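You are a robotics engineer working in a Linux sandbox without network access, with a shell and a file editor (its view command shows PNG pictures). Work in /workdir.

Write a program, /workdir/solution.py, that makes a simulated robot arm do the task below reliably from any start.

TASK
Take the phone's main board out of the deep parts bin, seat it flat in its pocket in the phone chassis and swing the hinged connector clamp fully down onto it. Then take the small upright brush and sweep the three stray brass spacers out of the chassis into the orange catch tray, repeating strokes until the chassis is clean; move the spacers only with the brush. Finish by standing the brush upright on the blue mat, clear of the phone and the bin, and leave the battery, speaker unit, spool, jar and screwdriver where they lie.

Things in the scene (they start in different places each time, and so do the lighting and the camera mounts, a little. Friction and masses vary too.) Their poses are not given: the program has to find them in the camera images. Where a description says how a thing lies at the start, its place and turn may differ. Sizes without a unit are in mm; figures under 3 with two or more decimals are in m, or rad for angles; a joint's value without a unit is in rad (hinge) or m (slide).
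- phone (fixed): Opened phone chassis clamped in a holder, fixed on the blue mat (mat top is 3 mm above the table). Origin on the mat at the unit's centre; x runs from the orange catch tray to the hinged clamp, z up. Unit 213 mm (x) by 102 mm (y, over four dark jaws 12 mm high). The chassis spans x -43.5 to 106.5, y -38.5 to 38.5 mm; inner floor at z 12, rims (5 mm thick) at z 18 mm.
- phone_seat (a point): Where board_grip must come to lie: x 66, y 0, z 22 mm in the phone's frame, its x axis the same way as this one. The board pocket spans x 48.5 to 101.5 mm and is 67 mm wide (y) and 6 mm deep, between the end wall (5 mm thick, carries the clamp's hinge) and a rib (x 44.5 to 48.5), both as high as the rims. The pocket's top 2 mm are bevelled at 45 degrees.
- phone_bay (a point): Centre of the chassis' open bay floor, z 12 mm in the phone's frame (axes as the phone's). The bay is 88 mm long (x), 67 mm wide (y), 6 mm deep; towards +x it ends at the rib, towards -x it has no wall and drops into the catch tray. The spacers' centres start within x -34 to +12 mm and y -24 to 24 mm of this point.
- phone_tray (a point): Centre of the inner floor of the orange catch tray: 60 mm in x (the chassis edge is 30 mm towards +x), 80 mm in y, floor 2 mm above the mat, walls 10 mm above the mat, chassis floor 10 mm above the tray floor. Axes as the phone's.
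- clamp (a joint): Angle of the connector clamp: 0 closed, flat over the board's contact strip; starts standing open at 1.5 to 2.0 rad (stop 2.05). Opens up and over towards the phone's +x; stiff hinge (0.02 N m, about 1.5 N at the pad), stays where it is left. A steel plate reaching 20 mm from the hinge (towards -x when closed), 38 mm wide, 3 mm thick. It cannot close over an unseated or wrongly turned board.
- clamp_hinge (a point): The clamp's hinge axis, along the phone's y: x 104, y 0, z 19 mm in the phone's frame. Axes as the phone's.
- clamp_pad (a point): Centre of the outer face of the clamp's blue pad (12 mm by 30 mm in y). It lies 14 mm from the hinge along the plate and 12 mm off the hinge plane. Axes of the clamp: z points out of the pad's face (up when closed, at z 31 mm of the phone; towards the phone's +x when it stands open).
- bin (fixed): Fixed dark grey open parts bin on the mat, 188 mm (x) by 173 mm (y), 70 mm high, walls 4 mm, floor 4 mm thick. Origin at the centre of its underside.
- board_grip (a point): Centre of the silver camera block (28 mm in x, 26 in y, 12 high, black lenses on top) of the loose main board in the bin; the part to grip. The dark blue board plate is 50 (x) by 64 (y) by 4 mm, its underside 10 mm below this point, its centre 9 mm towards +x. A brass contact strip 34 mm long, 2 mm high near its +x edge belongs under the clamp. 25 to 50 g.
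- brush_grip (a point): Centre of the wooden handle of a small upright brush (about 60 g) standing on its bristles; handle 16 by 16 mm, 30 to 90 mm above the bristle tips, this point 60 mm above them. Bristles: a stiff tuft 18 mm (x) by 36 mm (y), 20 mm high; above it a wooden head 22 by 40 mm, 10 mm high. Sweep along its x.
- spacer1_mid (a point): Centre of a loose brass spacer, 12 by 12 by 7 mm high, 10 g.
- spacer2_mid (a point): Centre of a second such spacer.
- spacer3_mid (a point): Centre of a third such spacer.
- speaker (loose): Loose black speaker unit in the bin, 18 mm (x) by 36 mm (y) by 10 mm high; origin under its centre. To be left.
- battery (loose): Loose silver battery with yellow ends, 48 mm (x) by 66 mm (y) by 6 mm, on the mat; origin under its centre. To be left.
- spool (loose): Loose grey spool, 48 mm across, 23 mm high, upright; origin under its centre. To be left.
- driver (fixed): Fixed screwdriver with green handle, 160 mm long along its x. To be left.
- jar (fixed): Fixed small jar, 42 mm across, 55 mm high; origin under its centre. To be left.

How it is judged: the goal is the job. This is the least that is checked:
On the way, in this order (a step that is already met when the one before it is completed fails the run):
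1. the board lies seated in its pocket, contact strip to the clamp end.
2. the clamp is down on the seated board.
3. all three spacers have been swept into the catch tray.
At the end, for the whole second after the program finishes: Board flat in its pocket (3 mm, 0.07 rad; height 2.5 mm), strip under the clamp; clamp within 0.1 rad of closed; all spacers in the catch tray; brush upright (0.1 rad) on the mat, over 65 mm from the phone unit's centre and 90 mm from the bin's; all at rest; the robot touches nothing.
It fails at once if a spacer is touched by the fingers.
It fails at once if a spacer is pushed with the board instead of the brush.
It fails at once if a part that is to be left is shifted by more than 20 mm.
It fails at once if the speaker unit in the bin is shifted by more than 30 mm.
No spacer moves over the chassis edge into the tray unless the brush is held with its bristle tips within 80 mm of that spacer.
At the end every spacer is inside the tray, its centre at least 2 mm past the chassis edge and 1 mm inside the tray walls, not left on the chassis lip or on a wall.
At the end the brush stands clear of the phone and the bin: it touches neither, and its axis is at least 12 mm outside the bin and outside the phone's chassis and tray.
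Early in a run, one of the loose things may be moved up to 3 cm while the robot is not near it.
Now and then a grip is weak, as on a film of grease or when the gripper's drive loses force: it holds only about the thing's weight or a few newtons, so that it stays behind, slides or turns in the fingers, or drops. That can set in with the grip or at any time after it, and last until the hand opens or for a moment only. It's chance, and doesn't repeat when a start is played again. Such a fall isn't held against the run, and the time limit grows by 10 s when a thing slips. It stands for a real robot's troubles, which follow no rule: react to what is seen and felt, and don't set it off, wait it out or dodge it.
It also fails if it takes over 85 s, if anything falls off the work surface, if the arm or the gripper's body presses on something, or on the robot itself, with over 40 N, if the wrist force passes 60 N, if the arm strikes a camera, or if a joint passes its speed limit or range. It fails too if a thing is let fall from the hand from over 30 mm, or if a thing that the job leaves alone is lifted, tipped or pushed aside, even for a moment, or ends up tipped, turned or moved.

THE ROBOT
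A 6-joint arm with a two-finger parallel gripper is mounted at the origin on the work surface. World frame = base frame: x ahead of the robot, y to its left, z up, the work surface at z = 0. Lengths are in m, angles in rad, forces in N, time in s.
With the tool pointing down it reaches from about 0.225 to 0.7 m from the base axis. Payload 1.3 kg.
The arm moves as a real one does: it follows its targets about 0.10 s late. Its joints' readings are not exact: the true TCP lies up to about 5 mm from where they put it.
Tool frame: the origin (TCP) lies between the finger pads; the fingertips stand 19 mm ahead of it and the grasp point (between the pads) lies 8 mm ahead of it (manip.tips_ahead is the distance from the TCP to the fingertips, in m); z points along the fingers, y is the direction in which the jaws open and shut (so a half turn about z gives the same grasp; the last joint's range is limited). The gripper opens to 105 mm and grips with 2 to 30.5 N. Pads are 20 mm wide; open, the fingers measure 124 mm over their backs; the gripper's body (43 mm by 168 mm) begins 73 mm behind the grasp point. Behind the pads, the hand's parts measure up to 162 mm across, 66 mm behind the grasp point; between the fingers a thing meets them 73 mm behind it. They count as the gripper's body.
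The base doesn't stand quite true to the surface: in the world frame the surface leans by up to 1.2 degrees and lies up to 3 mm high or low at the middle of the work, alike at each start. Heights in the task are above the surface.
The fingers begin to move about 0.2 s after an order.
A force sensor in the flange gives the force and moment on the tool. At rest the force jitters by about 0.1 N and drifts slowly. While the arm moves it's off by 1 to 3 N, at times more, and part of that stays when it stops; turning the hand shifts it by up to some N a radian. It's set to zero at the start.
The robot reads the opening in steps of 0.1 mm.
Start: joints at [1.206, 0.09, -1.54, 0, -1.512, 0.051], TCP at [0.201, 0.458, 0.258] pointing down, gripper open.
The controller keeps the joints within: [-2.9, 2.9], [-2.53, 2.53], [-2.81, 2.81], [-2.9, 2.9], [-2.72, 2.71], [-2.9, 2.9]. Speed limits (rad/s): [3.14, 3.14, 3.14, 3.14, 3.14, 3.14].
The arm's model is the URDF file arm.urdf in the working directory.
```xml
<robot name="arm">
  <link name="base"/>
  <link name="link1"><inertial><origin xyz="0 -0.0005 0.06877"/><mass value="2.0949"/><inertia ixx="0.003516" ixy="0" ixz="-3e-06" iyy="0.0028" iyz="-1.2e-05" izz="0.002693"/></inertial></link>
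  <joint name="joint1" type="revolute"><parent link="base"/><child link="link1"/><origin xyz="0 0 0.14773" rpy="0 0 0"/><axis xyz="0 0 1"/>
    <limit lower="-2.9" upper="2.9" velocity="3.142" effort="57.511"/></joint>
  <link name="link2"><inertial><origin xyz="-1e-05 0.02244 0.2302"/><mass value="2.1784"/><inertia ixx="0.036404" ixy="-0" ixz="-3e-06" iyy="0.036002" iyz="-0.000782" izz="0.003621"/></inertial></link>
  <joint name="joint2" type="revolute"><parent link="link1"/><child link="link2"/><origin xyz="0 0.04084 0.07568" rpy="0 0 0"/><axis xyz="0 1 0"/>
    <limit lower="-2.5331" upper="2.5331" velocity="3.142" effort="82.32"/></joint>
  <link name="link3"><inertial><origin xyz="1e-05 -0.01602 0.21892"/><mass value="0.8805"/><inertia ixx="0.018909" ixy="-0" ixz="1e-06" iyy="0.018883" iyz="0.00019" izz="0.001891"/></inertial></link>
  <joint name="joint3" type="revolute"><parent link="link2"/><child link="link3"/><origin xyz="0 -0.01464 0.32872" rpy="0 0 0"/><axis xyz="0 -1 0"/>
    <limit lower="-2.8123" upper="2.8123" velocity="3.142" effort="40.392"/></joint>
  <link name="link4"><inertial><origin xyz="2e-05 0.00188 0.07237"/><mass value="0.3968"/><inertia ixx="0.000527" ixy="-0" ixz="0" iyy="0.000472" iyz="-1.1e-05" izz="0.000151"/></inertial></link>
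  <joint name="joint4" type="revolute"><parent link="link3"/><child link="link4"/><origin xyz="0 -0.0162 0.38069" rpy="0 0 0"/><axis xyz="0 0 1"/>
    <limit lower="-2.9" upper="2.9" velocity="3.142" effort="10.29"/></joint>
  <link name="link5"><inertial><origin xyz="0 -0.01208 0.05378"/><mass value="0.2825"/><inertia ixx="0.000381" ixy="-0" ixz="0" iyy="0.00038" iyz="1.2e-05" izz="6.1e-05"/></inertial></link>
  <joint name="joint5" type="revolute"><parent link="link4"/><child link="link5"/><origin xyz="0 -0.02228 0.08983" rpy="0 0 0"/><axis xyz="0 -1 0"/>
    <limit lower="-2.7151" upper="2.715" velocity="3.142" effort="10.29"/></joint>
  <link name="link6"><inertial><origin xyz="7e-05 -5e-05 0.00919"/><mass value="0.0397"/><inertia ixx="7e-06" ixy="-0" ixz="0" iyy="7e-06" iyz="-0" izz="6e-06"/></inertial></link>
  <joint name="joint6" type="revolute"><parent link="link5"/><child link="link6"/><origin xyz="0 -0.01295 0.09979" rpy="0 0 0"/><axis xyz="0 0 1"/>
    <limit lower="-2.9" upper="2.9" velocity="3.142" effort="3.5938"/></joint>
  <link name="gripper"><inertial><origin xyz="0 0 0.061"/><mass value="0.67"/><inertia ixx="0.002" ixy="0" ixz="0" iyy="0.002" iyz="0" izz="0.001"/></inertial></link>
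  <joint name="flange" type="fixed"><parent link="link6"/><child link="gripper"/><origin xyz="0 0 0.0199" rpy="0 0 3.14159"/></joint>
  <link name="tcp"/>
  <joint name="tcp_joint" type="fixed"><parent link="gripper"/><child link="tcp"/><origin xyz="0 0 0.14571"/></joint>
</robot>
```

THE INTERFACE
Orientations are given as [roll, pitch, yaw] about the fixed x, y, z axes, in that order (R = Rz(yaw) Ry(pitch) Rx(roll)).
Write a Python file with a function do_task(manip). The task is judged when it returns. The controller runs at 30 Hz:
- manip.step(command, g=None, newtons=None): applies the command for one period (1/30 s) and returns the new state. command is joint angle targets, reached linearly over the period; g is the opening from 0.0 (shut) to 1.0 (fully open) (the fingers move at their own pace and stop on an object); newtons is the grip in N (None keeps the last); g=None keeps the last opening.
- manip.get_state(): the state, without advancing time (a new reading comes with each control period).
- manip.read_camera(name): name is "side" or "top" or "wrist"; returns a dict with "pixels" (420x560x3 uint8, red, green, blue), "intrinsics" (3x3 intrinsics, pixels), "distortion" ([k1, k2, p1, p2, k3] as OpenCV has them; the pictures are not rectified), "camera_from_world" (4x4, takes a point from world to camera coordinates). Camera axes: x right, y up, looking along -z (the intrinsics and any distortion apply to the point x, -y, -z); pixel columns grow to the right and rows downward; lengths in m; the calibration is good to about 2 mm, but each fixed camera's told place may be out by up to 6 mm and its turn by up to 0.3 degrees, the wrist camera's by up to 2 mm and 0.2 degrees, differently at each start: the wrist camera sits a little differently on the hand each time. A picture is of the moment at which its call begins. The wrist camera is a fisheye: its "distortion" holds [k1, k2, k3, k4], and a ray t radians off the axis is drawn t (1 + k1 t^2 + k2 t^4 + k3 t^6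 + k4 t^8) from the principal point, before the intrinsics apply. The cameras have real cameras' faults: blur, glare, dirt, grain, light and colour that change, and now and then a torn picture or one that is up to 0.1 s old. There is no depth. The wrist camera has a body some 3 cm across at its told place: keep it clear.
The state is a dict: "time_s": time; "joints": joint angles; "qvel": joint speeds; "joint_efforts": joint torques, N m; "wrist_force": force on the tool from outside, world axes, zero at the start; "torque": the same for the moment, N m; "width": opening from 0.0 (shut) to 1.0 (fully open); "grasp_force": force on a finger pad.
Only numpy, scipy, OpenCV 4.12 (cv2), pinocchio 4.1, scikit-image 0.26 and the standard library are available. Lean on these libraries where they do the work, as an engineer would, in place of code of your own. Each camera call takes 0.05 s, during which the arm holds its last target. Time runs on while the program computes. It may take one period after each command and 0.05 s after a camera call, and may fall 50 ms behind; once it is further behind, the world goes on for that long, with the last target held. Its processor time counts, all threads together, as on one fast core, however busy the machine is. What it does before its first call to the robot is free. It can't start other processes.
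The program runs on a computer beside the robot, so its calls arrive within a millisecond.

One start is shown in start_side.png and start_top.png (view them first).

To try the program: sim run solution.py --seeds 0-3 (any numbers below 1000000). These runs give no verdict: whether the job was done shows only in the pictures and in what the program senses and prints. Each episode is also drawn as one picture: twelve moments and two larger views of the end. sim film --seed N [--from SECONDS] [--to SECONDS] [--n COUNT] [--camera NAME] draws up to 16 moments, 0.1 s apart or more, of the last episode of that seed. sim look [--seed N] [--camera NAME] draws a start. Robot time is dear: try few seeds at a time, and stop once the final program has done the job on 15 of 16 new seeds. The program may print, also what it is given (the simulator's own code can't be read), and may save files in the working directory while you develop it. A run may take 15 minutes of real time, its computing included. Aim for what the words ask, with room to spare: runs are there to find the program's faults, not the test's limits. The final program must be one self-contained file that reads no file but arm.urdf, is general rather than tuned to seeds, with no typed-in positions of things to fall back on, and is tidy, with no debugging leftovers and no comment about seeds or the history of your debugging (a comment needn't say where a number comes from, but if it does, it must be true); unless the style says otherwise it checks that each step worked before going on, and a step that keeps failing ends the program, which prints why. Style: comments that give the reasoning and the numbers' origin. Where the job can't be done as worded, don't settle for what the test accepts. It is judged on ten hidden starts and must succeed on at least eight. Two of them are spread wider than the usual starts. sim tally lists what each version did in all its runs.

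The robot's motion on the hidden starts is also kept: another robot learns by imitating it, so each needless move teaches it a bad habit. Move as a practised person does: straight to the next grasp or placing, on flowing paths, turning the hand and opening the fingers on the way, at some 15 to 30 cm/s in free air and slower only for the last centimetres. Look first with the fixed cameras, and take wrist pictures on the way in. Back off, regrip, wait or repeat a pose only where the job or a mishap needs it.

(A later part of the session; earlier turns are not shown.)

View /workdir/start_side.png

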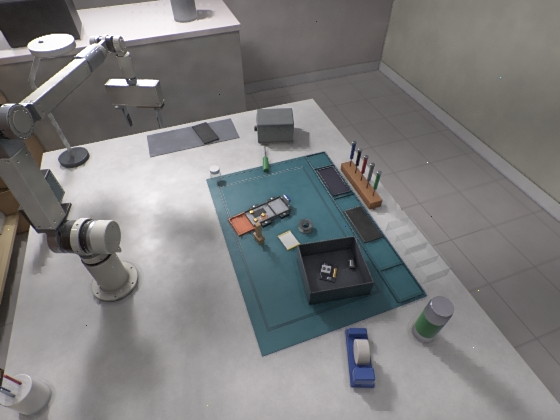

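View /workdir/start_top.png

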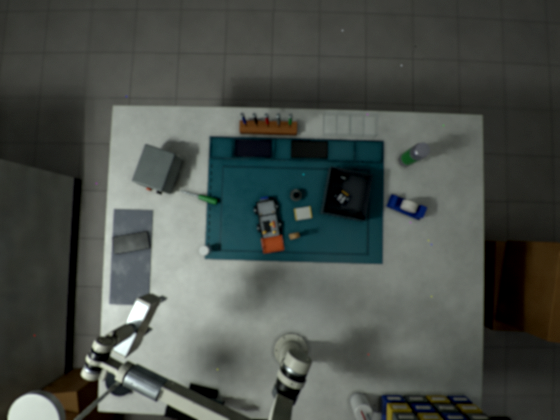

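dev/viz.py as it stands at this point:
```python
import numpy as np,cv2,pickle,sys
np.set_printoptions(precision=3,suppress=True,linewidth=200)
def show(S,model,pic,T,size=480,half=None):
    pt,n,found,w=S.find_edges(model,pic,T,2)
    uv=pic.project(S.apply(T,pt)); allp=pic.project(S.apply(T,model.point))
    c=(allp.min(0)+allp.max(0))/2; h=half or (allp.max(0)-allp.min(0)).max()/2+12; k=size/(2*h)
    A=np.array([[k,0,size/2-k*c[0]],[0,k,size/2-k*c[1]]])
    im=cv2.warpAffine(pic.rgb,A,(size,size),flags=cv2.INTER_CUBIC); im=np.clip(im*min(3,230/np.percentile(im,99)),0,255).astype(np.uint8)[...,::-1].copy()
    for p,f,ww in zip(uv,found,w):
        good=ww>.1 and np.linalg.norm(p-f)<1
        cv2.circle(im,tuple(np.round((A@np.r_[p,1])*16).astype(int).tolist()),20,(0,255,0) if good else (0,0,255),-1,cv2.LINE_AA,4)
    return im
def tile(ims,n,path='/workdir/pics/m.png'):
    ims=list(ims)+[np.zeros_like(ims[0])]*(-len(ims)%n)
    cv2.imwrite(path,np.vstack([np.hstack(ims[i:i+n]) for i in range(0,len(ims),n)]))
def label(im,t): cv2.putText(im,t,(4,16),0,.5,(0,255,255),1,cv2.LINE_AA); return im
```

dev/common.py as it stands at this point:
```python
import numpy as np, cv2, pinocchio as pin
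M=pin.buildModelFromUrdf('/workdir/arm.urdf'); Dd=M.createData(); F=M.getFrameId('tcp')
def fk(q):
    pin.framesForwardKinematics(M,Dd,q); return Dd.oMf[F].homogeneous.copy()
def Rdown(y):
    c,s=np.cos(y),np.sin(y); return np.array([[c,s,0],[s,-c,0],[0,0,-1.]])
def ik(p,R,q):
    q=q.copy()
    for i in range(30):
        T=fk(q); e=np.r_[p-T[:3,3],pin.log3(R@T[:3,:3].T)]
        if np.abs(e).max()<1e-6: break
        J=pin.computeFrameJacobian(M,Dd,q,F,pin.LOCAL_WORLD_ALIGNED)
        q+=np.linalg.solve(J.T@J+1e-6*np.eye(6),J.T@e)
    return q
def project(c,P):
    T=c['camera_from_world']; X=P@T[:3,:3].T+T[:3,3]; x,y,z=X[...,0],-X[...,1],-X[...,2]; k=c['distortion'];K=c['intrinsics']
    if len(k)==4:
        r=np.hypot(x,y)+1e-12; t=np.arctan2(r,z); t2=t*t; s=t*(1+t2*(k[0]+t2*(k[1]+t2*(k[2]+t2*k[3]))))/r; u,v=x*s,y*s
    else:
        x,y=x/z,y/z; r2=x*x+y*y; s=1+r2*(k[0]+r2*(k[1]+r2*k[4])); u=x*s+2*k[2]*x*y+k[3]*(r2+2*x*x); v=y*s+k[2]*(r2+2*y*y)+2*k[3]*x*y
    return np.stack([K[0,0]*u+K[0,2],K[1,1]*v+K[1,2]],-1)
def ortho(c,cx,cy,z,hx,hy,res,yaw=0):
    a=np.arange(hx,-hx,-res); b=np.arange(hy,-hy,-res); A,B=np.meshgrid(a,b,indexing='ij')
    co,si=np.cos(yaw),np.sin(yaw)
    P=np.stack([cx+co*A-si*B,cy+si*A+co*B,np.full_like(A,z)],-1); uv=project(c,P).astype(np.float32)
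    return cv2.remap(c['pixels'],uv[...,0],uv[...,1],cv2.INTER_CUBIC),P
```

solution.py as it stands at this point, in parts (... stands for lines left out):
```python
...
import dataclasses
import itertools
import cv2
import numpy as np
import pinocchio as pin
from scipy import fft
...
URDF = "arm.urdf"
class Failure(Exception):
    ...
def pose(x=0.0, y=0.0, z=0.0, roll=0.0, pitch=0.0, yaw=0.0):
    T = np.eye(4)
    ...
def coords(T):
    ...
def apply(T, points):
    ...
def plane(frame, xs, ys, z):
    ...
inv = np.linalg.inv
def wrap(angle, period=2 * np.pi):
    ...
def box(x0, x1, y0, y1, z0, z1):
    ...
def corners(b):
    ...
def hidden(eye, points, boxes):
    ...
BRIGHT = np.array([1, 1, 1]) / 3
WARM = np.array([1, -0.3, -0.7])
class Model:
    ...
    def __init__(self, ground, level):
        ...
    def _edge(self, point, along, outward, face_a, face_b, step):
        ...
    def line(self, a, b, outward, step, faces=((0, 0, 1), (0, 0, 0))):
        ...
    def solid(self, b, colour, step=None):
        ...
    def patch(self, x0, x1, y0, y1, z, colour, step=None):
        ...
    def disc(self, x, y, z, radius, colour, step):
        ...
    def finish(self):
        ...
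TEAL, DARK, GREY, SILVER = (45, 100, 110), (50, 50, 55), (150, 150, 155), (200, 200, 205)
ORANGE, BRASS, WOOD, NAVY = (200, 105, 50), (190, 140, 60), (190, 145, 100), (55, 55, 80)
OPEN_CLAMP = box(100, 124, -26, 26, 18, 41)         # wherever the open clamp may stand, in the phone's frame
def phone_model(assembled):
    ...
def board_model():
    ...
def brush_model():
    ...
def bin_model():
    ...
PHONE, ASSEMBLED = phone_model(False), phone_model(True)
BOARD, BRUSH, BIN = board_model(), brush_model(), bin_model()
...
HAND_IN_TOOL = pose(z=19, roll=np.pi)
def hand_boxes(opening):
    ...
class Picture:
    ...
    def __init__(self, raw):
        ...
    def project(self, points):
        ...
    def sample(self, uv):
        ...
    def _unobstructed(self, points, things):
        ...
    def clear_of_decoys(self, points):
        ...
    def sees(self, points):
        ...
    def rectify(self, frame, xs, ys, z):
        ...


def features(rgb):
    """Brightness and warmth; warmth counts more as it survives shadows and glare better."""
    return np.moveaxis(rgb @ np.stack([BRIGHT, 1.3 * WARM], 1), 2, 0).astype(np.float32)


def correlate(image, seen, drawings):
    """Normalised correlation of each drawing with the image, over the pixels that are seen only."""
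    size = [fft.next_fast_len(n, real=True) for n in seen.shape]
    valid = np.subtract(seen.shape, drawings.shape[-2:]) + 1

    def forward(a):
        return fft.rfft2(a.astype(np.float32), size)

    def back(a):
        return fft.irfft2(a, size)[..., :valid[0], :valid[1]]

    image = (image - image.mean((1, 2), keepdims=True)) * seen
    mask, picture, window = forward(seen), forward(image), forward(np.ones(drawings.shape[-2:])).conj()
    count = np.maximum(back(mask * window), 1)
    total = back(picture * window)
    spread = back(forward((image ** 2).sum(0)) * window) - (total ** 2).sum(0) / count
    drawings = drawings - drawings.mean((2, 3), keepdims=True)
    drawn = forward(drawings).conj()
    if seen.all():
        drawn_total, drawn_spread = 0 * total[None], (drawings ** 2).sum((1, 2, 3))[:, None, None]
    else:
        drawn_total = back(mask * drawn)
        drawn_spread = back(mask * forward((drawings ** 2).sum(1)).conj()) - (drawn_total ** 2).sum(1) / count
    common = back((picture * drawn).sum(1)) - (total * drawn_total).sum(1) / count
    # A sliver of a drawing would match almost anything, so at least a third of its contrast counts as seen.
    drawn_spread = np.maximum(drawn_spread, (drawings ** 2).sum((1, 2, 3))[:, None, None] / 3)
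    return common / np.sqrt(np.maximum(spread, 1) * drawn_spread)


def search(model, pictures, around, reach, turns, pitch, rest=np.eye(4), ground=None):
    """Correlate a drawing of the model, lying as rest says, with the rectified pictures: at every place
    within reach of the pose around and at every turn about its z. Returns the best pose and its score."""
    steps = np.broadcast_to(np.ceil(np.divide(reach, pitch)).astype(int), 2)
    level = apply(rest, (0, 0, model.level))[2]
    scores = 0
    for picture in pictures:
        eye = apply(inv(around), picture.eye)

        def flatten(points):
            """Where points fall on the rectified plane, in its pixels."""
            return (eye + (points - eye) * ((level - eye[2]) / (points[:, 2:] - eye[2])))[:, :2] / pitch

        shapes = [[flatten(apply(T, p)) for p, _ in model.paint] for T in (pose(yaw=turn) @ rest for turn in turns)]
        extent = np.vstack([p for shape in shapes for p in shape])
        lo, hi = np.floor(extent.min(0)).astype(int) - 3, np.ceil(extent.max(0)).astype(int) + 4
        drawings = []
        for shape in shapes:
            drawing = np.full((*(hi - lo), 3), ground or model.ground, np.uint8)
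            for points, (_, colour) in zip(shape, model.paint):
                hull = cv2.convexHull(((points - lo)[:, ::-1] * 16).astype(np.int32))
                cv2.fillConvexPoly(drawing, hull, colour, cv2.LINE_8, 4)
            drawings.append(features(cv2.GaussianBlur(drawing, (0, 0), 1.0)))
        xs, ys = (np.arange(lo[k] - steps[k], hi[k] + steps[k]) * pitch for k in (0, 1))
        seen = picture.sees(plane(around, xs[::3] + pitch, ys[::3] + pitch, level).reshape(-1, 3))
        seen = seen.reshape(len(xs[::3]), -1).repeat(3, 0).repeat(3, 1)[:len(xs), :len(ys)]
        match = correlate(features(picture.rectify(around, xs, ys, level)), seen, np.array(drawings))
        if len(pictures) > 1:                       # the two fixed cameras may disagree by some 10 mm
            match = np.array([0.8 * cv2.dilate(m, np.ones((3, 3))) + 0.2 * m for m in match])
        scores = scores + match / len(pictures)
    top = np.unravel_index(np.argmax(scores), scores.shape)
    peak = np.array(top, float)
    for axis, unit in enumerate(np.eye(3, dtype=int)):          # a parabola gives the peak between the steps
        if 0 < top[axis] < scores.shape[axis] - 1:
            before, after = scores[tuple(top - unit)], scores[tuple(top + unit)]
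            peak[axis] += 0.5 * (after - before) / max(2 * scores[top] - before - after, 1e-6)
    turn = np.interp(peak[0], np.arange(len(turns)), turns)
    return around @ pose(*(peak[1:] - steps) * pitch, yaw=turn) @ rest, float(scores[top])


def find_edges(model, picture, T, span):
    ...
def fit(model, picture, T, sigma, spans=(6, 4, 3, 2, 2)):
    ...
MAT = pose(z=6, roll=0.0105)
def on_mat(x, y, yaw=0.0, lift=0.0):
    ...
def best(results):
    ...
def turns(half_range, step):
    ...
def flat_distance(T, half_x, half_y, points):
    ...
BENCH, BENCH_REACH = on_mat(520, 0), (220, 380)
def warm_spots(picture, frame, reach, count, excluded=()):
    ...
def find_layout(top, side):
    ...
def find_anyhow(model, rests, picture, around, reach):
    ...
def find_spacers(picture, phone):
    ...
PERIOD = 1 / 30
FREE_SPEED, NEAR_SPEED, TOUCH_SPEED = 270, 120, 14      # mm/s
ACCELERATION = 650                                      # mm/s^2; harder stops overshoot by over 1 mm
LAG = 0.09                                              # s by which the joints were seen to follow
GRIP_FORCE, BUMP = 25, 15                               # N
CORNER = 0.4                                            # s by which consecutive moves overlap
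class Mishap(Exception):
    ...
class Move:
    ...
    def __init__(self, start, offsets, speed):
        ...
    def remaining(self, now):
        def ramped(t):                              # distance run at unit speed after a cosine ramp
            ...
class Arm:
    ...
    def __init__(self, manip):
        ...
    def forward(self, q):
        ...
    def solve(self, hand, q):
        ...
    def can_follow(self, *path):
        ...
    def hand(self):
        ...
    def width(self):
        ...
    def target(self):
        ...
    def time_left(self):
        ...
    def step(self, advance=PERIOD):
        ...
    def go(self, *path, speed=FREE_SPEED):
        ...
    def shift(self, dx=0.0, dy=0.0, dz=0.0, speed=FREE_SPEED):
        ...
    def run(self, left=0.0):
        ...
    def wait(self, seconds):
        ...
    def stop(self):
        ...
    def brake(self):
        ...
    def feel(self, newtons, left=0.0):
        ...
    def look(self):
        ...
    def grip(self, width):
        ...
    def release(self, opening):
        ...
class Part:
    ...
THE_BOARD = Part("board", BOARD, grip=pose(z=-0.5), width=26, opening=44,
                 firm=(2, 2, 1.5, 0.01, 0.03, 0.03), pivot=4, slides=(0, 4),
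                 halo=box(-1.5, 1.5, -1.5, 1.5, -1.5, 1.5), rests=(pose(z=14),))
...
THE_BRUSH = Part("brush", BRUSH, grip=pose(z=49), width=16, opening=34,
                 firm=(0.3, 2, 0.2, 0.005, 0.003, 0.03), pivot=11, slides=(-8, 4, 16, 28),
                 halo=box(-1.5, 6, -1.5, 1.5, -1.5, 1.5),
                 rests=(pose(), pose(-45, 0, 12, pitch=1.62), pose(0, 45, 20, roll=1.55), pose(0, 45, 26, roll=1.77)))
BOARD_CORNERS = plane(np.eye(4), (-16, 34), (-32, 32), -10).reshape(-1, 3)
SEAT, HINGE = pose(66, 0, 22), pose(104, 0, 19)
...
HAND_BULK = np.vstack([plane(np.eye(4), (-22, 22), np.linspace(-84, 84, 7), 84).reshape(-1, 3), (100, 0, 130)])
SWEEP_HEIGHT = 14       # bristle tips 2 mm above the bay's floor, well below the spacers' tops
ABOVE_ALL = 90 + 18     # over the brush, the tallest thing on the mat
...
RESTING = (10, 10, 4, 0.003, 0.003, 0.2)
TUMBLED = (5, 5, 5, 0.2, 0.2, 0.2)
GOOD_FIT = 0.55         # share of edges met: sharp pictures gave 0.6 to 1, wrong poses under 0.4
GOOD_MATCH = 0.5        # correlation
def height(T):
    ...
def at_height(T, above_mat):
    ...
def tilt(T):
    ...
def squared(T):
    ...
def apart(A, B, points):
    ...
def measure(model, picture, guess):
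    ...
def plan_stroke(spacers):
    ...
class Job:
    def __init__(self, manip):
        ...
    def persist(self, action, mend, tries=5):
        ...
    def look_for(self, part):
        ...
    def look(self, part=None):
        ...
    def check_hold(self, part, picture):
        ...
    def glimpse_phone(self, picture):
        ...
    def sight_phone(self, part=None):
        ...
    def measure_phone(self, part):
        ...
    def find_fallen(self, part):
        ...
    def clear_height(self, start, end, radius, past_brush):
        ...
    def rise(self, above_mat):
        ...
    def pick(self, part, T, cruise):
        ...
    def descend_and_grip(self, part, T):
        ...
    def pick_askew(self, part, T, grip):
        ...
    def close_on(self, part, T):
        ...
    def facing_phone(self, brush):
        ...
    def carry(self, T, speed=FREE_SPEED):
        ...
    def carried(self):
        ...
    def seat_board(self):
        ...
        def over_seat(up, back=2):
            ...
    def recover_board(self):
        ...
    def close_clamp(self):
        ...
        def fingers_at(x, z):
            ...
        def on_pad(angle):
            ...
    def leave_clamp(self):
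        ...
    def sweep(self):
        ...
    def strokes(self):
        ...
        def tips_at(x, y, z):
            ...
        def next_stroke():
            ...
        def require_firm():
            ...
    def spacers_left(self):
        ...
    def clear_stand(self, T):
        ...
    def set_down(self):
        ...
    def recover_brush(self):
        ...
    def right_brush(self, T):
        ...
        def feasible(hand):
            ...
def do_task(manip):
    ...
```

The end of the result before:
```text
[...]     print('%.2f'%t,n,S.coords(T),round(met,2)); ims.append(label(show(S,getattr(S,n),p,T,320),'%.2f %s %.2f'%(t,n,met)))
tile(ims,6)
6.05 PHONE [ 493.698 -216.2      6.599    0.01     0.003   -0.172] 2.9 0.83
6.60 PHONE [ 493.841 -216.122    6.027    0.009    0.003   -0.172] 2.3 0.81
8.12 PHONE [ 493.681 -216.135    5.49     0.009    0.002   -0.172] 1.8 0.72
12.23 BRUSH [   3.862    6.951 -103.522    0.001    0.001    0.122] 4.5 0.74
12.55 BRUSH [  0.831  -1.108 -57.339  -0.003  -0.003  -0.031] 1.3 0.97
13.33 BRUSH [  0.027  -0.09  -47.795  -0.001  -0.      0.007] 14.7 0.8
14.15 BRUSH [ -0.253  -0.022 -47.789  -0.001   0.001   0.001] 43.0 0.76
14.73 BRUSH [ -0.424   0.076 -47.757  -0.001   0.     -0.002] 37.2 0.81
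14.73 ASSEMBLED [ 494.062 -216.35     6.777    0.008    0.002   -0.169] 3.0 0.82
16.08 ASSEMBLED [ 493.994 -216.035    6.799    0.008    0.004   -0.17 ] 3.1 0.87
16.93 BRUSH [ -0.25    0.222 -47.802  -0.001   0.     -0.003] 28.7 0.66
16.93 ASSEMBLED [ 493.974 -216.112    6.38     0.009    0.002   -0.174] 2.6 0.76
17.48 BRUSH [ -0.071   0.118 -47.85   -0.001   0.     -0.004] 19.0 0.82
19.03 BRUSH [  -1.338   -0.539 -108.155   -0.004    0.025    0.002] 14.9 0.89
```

```bash
cd /workdir && cat > dev/rect.py <<'E'
import sys; sys.path.insert(0,'dev'); sys.path.insert(0,'.')
from viz import *; import solution as S
D=pickle.load(open(f'data/run_{sys.argv[1]}.pkl','rb')); a,b=float(sys.argv[2]),float(sys.argv[3]); z=float(sys.argv[4])
ph=[f[3][0] for f in D['fits'] if f[1] in('PHONE','ASSEMBLED')][-1]; ims=[]
for n,st,r in D['pics']:
    if n=='wrist' and a<=st['time_s']<=b:
        p=S.Picture(r); im=p.rectify(ph,np.arange(60,-90,-.3),np.arange(55,-55,-.3),z)
        im=np.clip(im*200/np.percentile(im,95),0,255).astype(np.uint8)[...,::-1].copy()
        for y in(33.5,-33.5): cv2.line(im,(int((55-y)/.3),0),(int((55-y)/.3),60),(0,255,0))
        ims.append(label(im,'%.2f'%st['time_s']))
tile(ims,4)
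E
python3 dev/rect.py 23 13 20 17
```

View /workdir/pics/m.png

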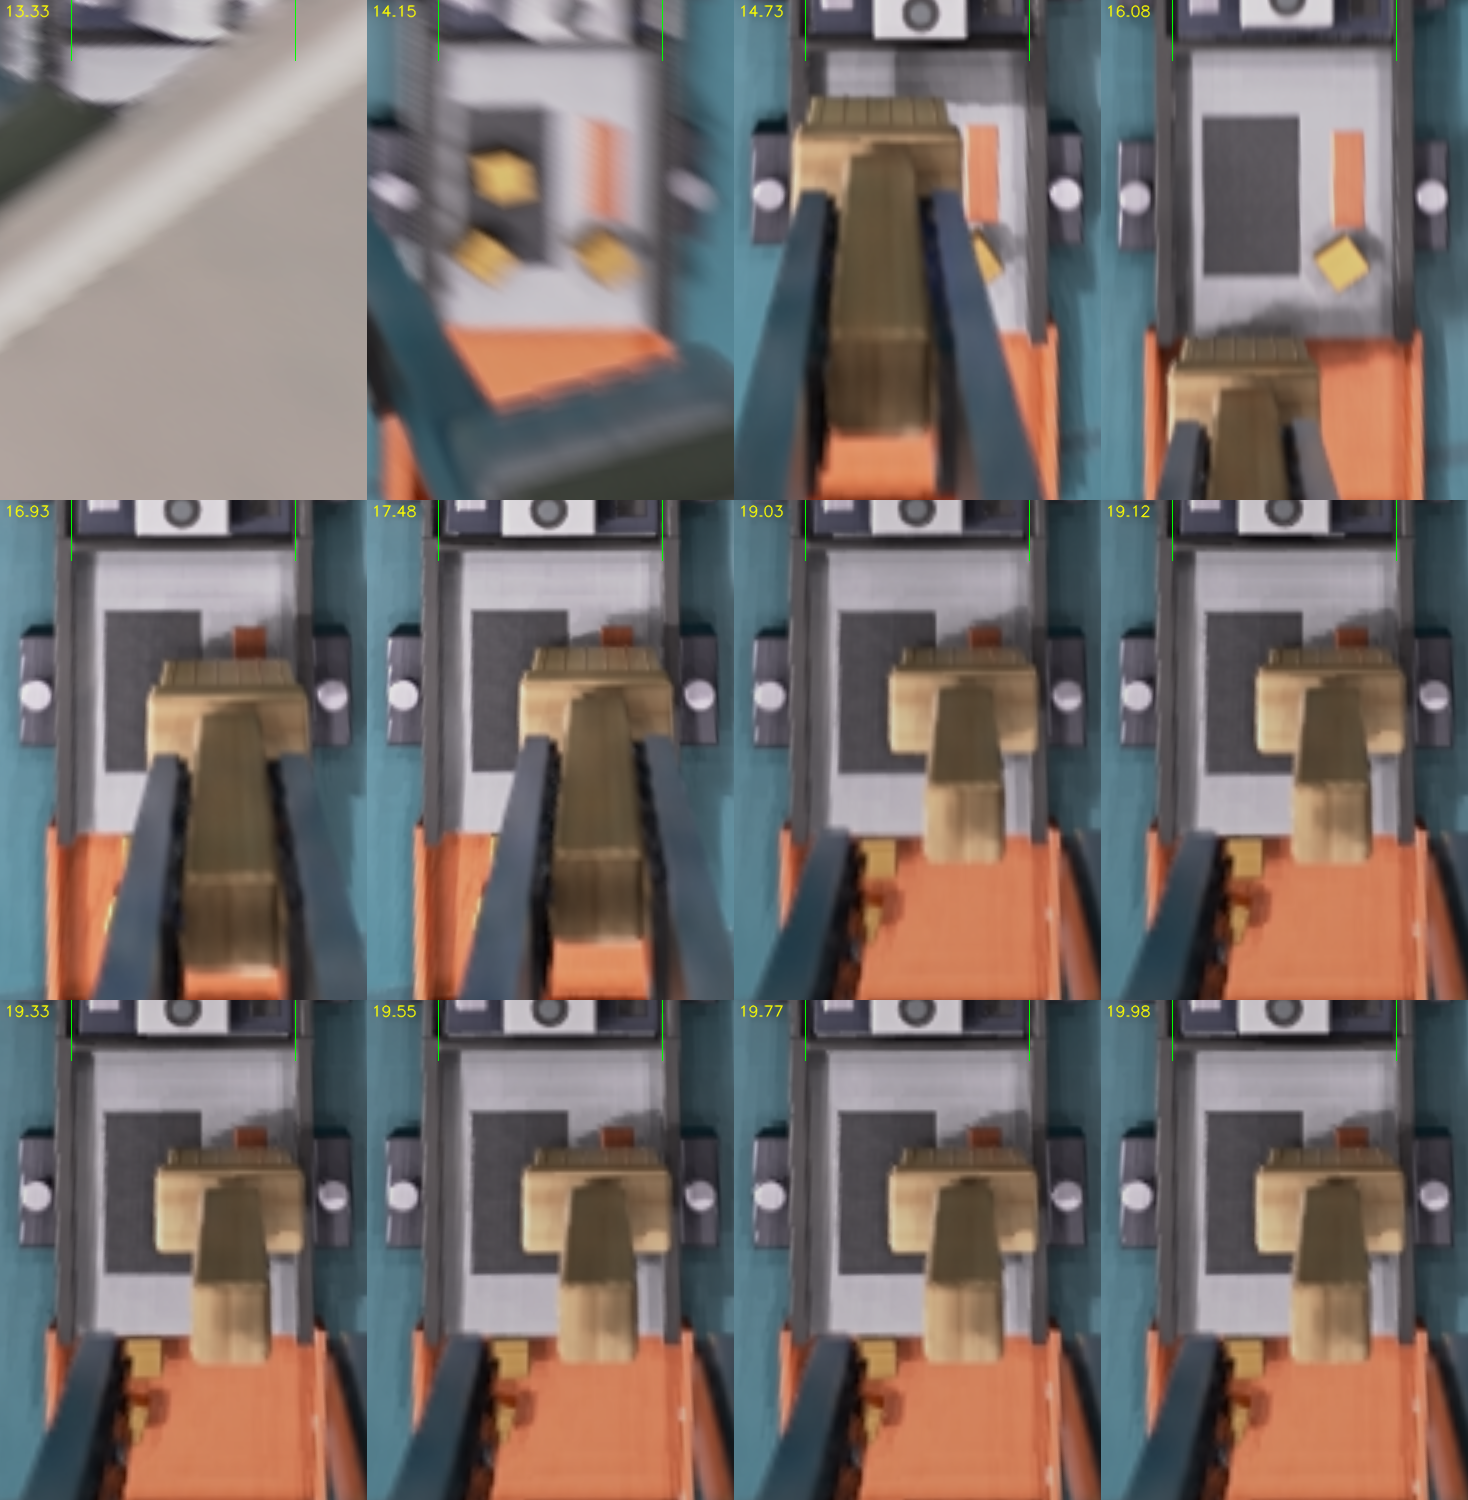

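```bash
cd /workdir && python3 - <<'E'
import sys; sys.path.insert(0,'dev'); sys.path.insert(0,'.')
from viz import *; import solution as S
D=pickle.load(open('data/run_23.pkl','rb'))
ph=[f[3][0] for f in D['fits'] if f[1]=='ASSEMBLED'][2]
ims=[]
for i,n,T0,(T,met),hand,bl in D['fits']:
    t=D['pics'][i][1]['time_s']
    if n=='BRUSH' and (14.5<t<19.1 or (t>27 and met>.84)):
        p=S.Picture(D['pics'][i][2]); p.hand=hand; p.blockers=bl[:1]
        B,m=S.fit(S.BRUSH,p,T,(3,3,5,.05,.05,.05))
        p.blockers=bl[:1]+[(T,[b+S.THE_BRUSH.halo for b in S.BRUSH.solids])]
        P,m2=S.fit(S.ASSEMBLED,p,ph,S.RESTING)
        print('%.2f'%t,S.coords(S.inv(P)@T),S.coords(S.inv(P)@B),round(m,2),round(m2,2),round(S.height(P),1))
        p.blockers=bl[:1]
        if len(ims)<12: ims.append(label(show(S,S.BRUSH,p,T,400,half=50),'%.2f'%t))
tile(ims,4)
E
sim film --seed 23 --from 17.2 --to 32 --n 16 --camera side
```

View /workdir/pics/m.png

```text
14.73 [28.45  12.374 34.169  0.001 -0.007 -0.007] [29.467 12.494 36.595  0.009 -0.076 -0.019] 0.85 0.82 3.1
16.93 [  5.419 -12.726  26.08   -0.001  -0.001   0.004] [  5.505 -12.701  23.371   0.001  -0.017   0.006] 0.9 0.76 2.7
17.48 [  6.007 -13.282  16.497  -0.002  -0.005  -0.002] [  6.392 -13.332  15.585  -0.008  -0.072   0.001] 0.85 0.74 2.5
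19.03 [  5.054 -13.231  12.334  -0.005   0.021   0.003] [  5.086 -13.236  12.585  -0.005   0.023   0.003] 0.78 0.73 2.5
28.38 [  2.967 -12.173  21.499   0.001  -0.055   0.009] [  2.585 -12.217  20.752  -0.002  -0.042   0.011] 0.87 0.77 2.5
28.38 [  2.574 -12.159  20.814   0.001  -0.043   0.009] [  2.569 -12.216  20.732  -0.002  -0.042   0.011] 0.87 0.77 2.5
28.38 [  2.193 -12.15   19.795   0.002  -0.041   0.009] [  2.538 -12.218  20.641  -0.002  -0.043   0.011] 0.87 0.77 2.5
28.38 [ -8.452 -12.387  22.186   0.006   0.343   0.022] [ -7.494 -12.078  24.617   0.019   0.345   0.031] 0.67 0.78 2.5
28.38 [  0.782 -12.161  16.746   0.003  -0.002   0.009] [  2.469 -12.215  20.592  -0.002  -0.042   0.01 ] 0.87 0.77 2.5
28.63 [ -1.897 -13.517  49.114   0.004   0.326   0.028] [ -0.844 -13.356  51.98    0.011   0.324   0.024] 0.71 0.72 2.7
30.73 [ 11.135 -12.673  10.964   0.001  -0.     -0.018] [ 11.335 -12.903  11.978  -0.004   0.009  -0.018] 0.81 0.72 2.6
31.08 [ 11.675 -12.842  12.473   0.001  -0.003  -0.017] [ 12.001 -12.866  13.057   0.002  -0.018  -0.01 ] 0.67 0.72 3.6
32.25 [ -3.198 -12.154  41.739   0.003   0.327   0.012] [ -2.363 -12.028  43.576   0.014   0.324   0.02 ] 0.84 0.72 2.8
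32.25 [ -2.485 -12.153  43.693   0.003   0.33    0.01 ] [ -2.119 -11.997  44.12    0.015   0.323   0.02 ] 0.83 0.72 2.8
picture: /workdir/pics/part_1_23.png
```

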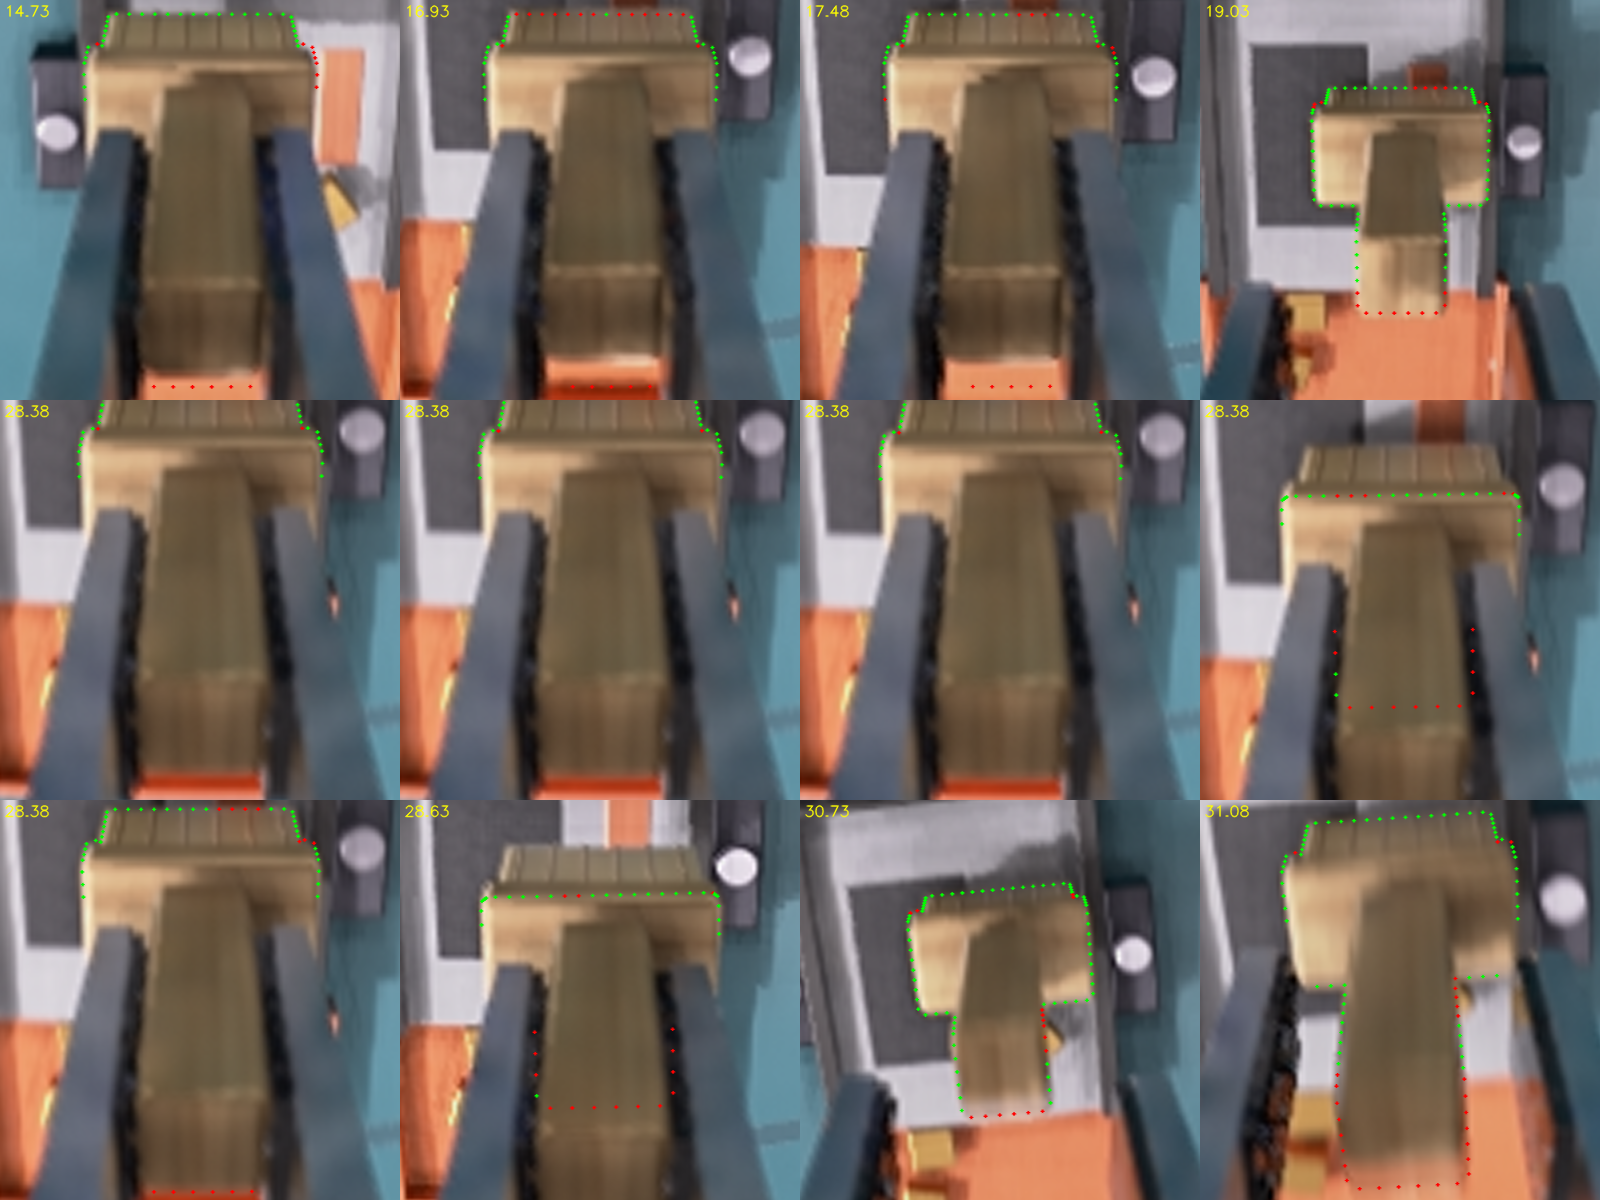

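```bash
cd /workdir && cat > dev/gl.py <<'E'
import sys; sys.path.insert(0,'dev'); sys.path.insert(0,'.')
from viz import *; import solution as S
D=pickle.load(open(f'data/run_{sys.argv[1]}.pkl','rb')); a,b=float(sys.argv[2]),float(sys.argv[3])
top,side=[S.Picture(r) for n,st,r in D['pics'] if n!='wrist'][:2]
L=S.find_layout(top,side); print([(S.coords(T)[[0,1,5]],round(s,2)) for T,s in L])
B=L[3][0]; ims=[]
for n,p in [('top',top),('side',side)]+[('%.2f'%st['time_s'],S.Picture(r)) for n,st,r in D['pics'] if n=='wrist' and a<=st['time_s']<=b]:
    im=p.rectify(S.pose(*B[:3,3]),np.arange(110,-110,-.6),np.arange(110,-110,-.6),30)
    im=np.clip(im*200/np.percentile(im,97),0,255).astype(np.uint8)[...,::-1].copy(); cv2.drawMarker(im,(183,183),(0,255,0))
    ims.append(label(im,n))
tile(ims,4)
E
python3 dev/gl.py 26 11 15
```

View /workdir/pics/m.png

```text
[(array([ 506.82 , -283.355,    0.083]), 0.91), (array([499.351, 189.213,   0.004]), 0.51), (array([457.648, 191.009,   0.639]), 0.78), (array([437.912, -60.36 ,  -0.714]), 0.61)]
```

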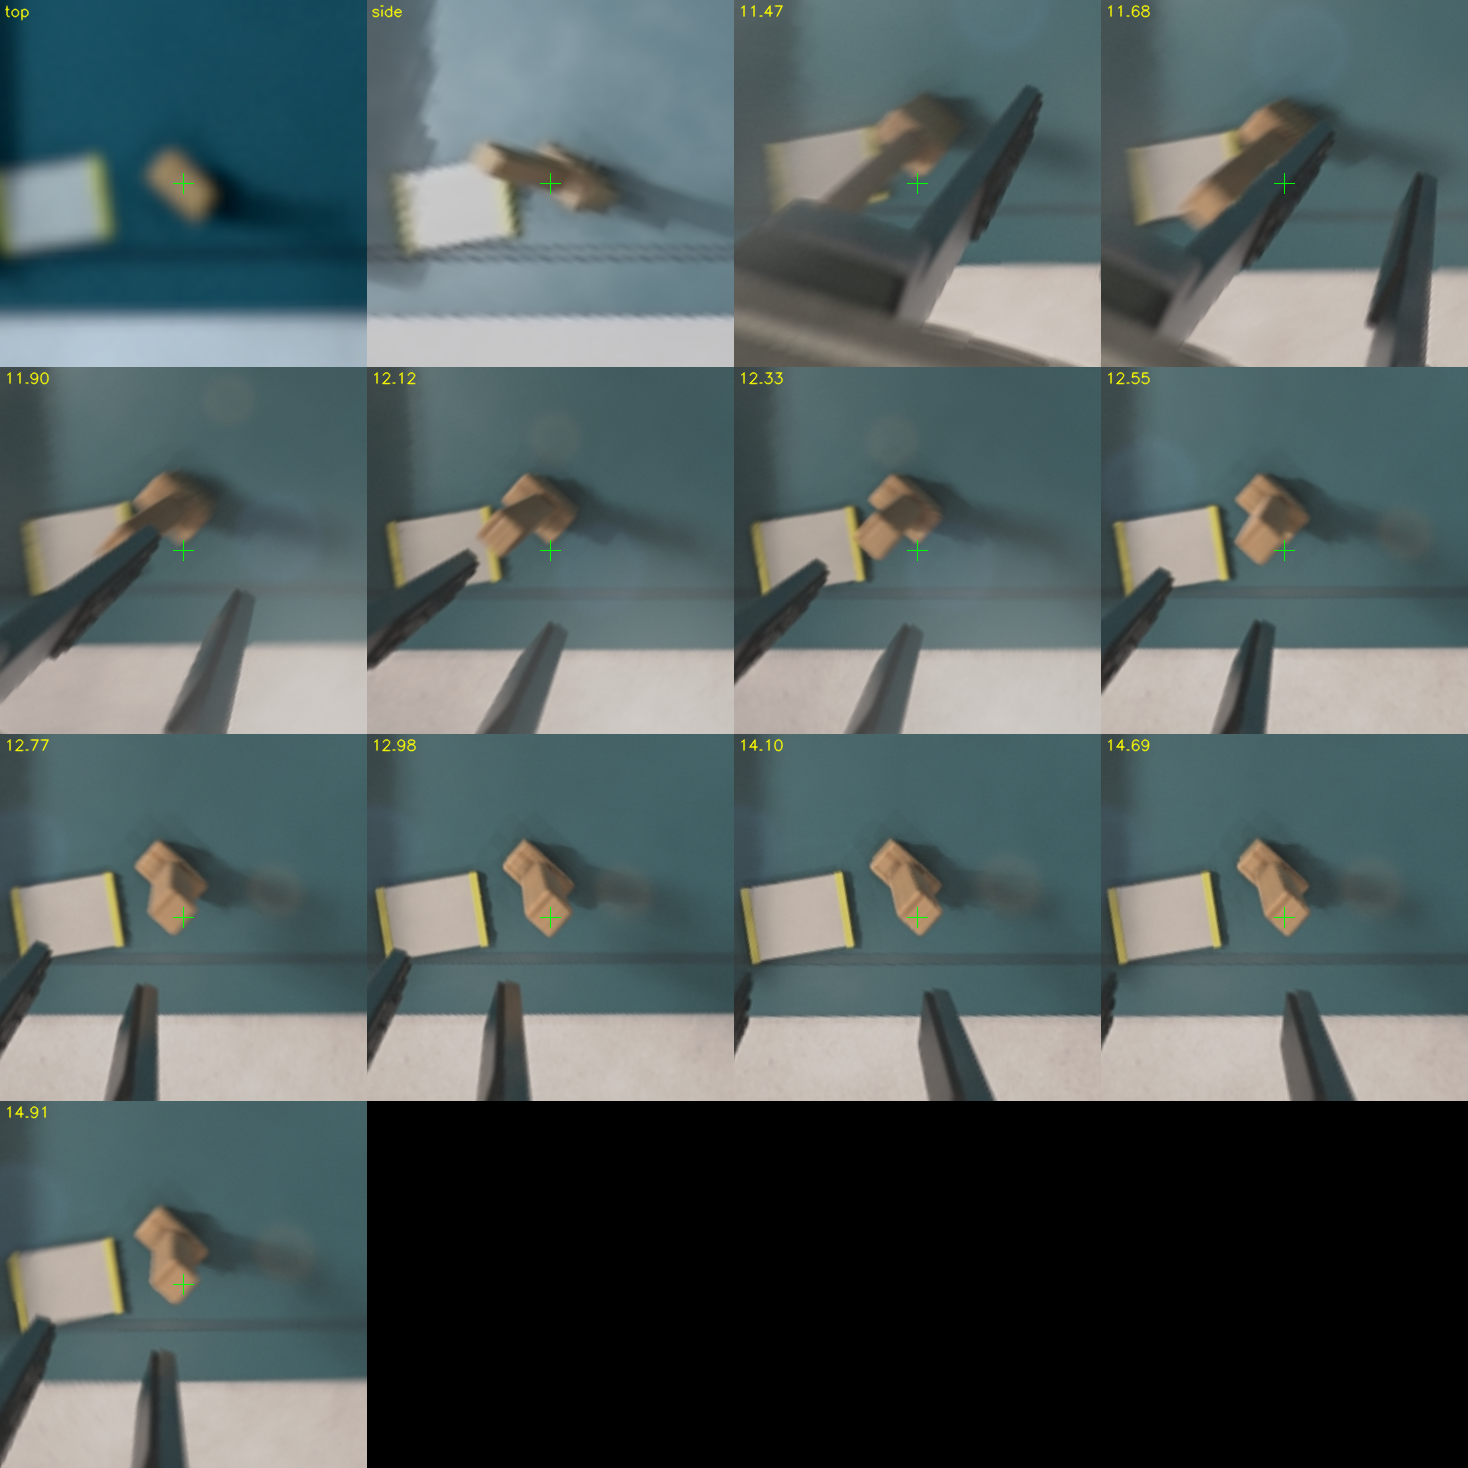

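```bash
cd /workdir && cp solution.py dev/sol_old.py && python3 - <<'E'
s=open('solution.py').read()
old=s[s.index("def correlate("):s.index("def search(")]
new='''def correlate(image, seen, drawings, windows):
    """Normalised correlation of each drawing with the image, over the pixels that are seen and lie
    in that drawing's window."""
    size = [fft.next_fast_len(n, real=True) for n in seen.shape]
    valid = np.subtract(seen.shape, drawings.shape[-2:]) + 1

    def forward(a):
        return fft.rfft2(a.astype(np.float32), size)

    def back(a):
        return fft.irfft2(a, size)[..., :valid[0], :valid[1]]

    image = (image - image.mean((1, 2), keepdims=True)) * seen
    windows = windows[:, None].astype(np.float32)
    drawings = (drawings - (drawings * windows).sum((2, 3), keepdims=True) / windows.sum((2, 3), keepdims=True)) * windows
    mask, picture, window, drawn = forward(seen), forward(image), forward(windows).conj(), forward(drawings).conj()
    count = np.maximum(back(mask * window[:, 0]), 1)
    total, drawn_total = back(picture * window), back(mask * drawn)
    spread = back(forward((image ** 2).sum(0)) * window[:, 0]) - (total ** 2).sum(1) / count
    drawn_spread = back(mask * forward((drawings ** 2).sum(1)).conj()) - (drawn_total ** 2).sum(1) / count
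    common = back((picture * drawn).sum(1)) - (total * drawn_total).sum(1) / count
    # A sliver of a drawing would match almost anything, so at least a third of its contrast counts as seen.
    drawn_spread = np.maximum(drawn_spread, (drawings ** 2).sum((1, 2, 3))[:, None, None] / 3)
    return common / np.sqrt(np.maximum(spread, 1) * drawn_spread)


'''
s=s.replace(old,new)
s=s.replace('''        drawings = []
        for shape in shapes:
            drawing = np.full((*(hi - lo), 3), ground or model.ground, np.uint8)
''','''        drawings, windows = [], []
        for shape in shapes:
            drawing = np.full((*(hi - lo), 3), ground or model.ground, np.uint8)
            window = np.zeros(hi - lo, np.uint8)
''')
s=s.replace('''cv2.LINE_8, 4)
            drawings.append(features(cv2.GaussianBlur(drawing, (0, 0), 1.0)))
''','''cv2.LINE_8, 4)
                cv2.fillConvexPoly(window, hull, 1, cv2.LINE_8, 4)
            drawings.append(features(cv2.GaussianBlur(drawing, (0, 0), 1.0)))
            windows.append(cv2.dilate(window, MARGIN))
''')
s=s.replace("seen, np.array(drawings))","seen, np.array(drawings), np.array(windows))")
s=s.replace('''def search(''','''# Only a narrow band of ground around a part is compared, so that a bright neighbour does not spoil the match.
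MARGIN = cv2.getStructuringElement(cv2.MORPH_ELLIPSE, (7, 7))


def search(''')
open('solution.py','w').write(s)
E
cat > dev/bench.py <<'E'
import sys,glob,time; sys.path.insert(0,'dev'); sys.path.insert(0,'.')
from viz import *; import solution as S, sol_old as O; from common import fk
import os
def cases():
    out=[]
    for f in sorted(glob.glob('data/run_*.pkl')):
        D=pickle.load(open(f,'rb')); seed=f[9:-4]
        W=[(i,st,r) for i,(n,st,r) in enumerate(D['pics']) if n=='wrist']
        def hand(st):
            T=fk(st['joints']).copy(); T[:3,3]*=1e3; return T@S.HAND_IN_TOOL
        hic=S.Picture(W[0][2]).from_world@hand(W[0][1])
        top,side=[O.Picture(r) for n,st,r in D['pics'] if n!='wrist'][:2]; L=O.find_layout(top,side)
        for name,li,w in(('BOARD',2,26),('BRUSH',3,16)):
            tg=[st['time_s'] for q,g,st in D['steps'] if abs(st['width']*105-w)<1 and st['grasp_force']>5]
            if not tg: continue
            F=[x for x in D['fits'] if x[1]==name and x[3][1]>.75 and D['pics'][x[0]][1]['time_s']<tg[0]]
            if not F: continue
            truth=F[-1][3][0]; t1=D['pics'][F[-1][0]][1]['time_s']
            t0=0.3 if name=='BOARD' else max(D['pics'][x[0]][1]['time_s'] for x in D['fits'] if x[1]=='BOARD')+.5
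            for i,st,r in W:
                if t0<st['time_s']<t1-.45: out.append((seed,name,st['time_s'],r,hic,st['width']*105,L[li][0],L[0][0],truth))
    return out
if not os.path.exists('data/bench.pkl'): pickle.dump(cases(),open('data/bench.pkl','wb'))
C=pickle.load(open('data/bench.pkl','rb'))
def run(M,c):
    seed,name,t,r,hic,w,exp,ph,truth=c
    p=M.Picture(r); p.hand=S.inv(p.from_world)@hic; p.blockers.append((p.hand,M.hand_boxes(w)))
    if name=='BRUSH': p.decoys.append((ph,[S.box(-113,-38,-49,49,0,10)]))
    t=time.process_time(); T,s=M.search(getattr(M,name),[p],exp,46,S.turns(.75,.15),2); t=time.process_time()-t
    d=S.coords(S.inv(truth)@T); return np.hypot(d[0],d[1]),abs(S.wrap(d[5],np.pi)),s,t
if __name__=='__main__':
  for name in('BOARD','BRUSH'):
    cs=[c for c in C if c[1]==name]; R=[np.array([run(M,c) for c in cs]) for M in(O,S)]
    for r in R:
        bad=(r[:,0]>8)|(r[:,1]>.25)
        print(name,len(r),'bad',bad.sum(),'bad accepted',(bad&(r[:,2]>.5)).sum(),'median',np.median(r,0),'good score p5',np.percentile(r[~bad,2],5),'bad scores',np.sort(r[bad,2]))
    for c,a,b in zip(cs,*R):
        if max(a[0],b[0])>8 or max(a[1],b[1])>.25: print('  ',c[0],'%.2f'%c[2],a[:3],b[:3])
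E
python3 dev/bench.py
```

```text
BOARD 62 bad 0 bad accepted 0 median [1.118 0.013 0.81  0.006] good score p5 0.7155832558870315 bad scores []
BOARD 62 bad 0 bad accepted 0 median [1.062 0.015 0.864 0.009] good score p5 0.806681615114212 bad scores []
BRUSH 87 bad 20 bad accepted 12 median [2.899 0.131 0.734 0.006] good score p5 0.5569969713687897 bad scores [0.022 0.381 0.413 0.429 0.44  0.452 0.479 0.486 0.513 0.521 0.546 0.592 0.634 0.725 0.752 0.805 0.81  0.811 0.812 0.818]
BRUSH 87 bad 15 bad accepted 11 median [2.589 0.083 0.704 0.008] good score p5 0.5084066852927208 bad scores [0.026 0.368 0.399 0.442 0.508 0.545 0.567 0.647 0.653 0.672 0.678 0.707 0.723 0.756 0.763]
   1 12.10 [18.191  0.361  0.725] [11.5    0.502  0.678]
   1 12.87 [7.176 0.532 0.812] [6.286 0.503 0.707]
   11 11.35 [0.943 0.154 0.786] [1.984 0.296 0.723]
   13 12.10 [8.949 0.71  0.634] [5.819 0.209 0.666]
   13 12.32 [73.053  0.71   0.413] [71.776  0.613  0.399]
   15 11.30 [3.091 0.178 0.674] [7.414 0.256 0.672]
   19 11.60 [8.344 0.281 0.818] [4.352 0.117 0.78 ]
   2 10.70 [46.47   0.182  0.022] [46.575  0.242  0.026]
   21 10.50 [11.491  0.487  0.479] [4.263 0.839 0.653]
   22 11.48 [4.638 0.271 0.811] [4.53  0.27  0.756]
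   24 15.53 [7.267 0.131 0.743] [12.751  0.068  0.567]
   26 11.47 [48.743  0.784  0.429] [3.762 0.094 0.4  ]
   26 11.68 [14.429  0.784  0.381] [60.161  0.012  0.368]
   26 11.90 [50.845  0.784  0.546] [2.47  0.009 0.643]
   26 12.12 [43.972  0.442  0.521] [37.375  0.108  0.545]
   26 12.33 [33.467  0.784  0.452] [32.59   0.502  0.508]
   26 12.55 [5.548 0.262 0.486] [2.331 0.023 0.689]
   29 11.53 [28.75   0.705  0.513] [2.013 0.037 0.433]
   29 11.75 [3.874 0.335 0.592] [3.697 0.066 0.525]
   3 10.93 [2.263 0.265 0.805] [1.699 0.221 0.727]
   30 10.90 [4.07  0.385 0.81 ] [4.43  0.383 0.763]
   5 12.52 [15.276  0.307  0.752] [14.396  0.371  0.647]
   5 12.73 [16.527  0.779  0.44 ] [13.112  0.779  0.442]
```

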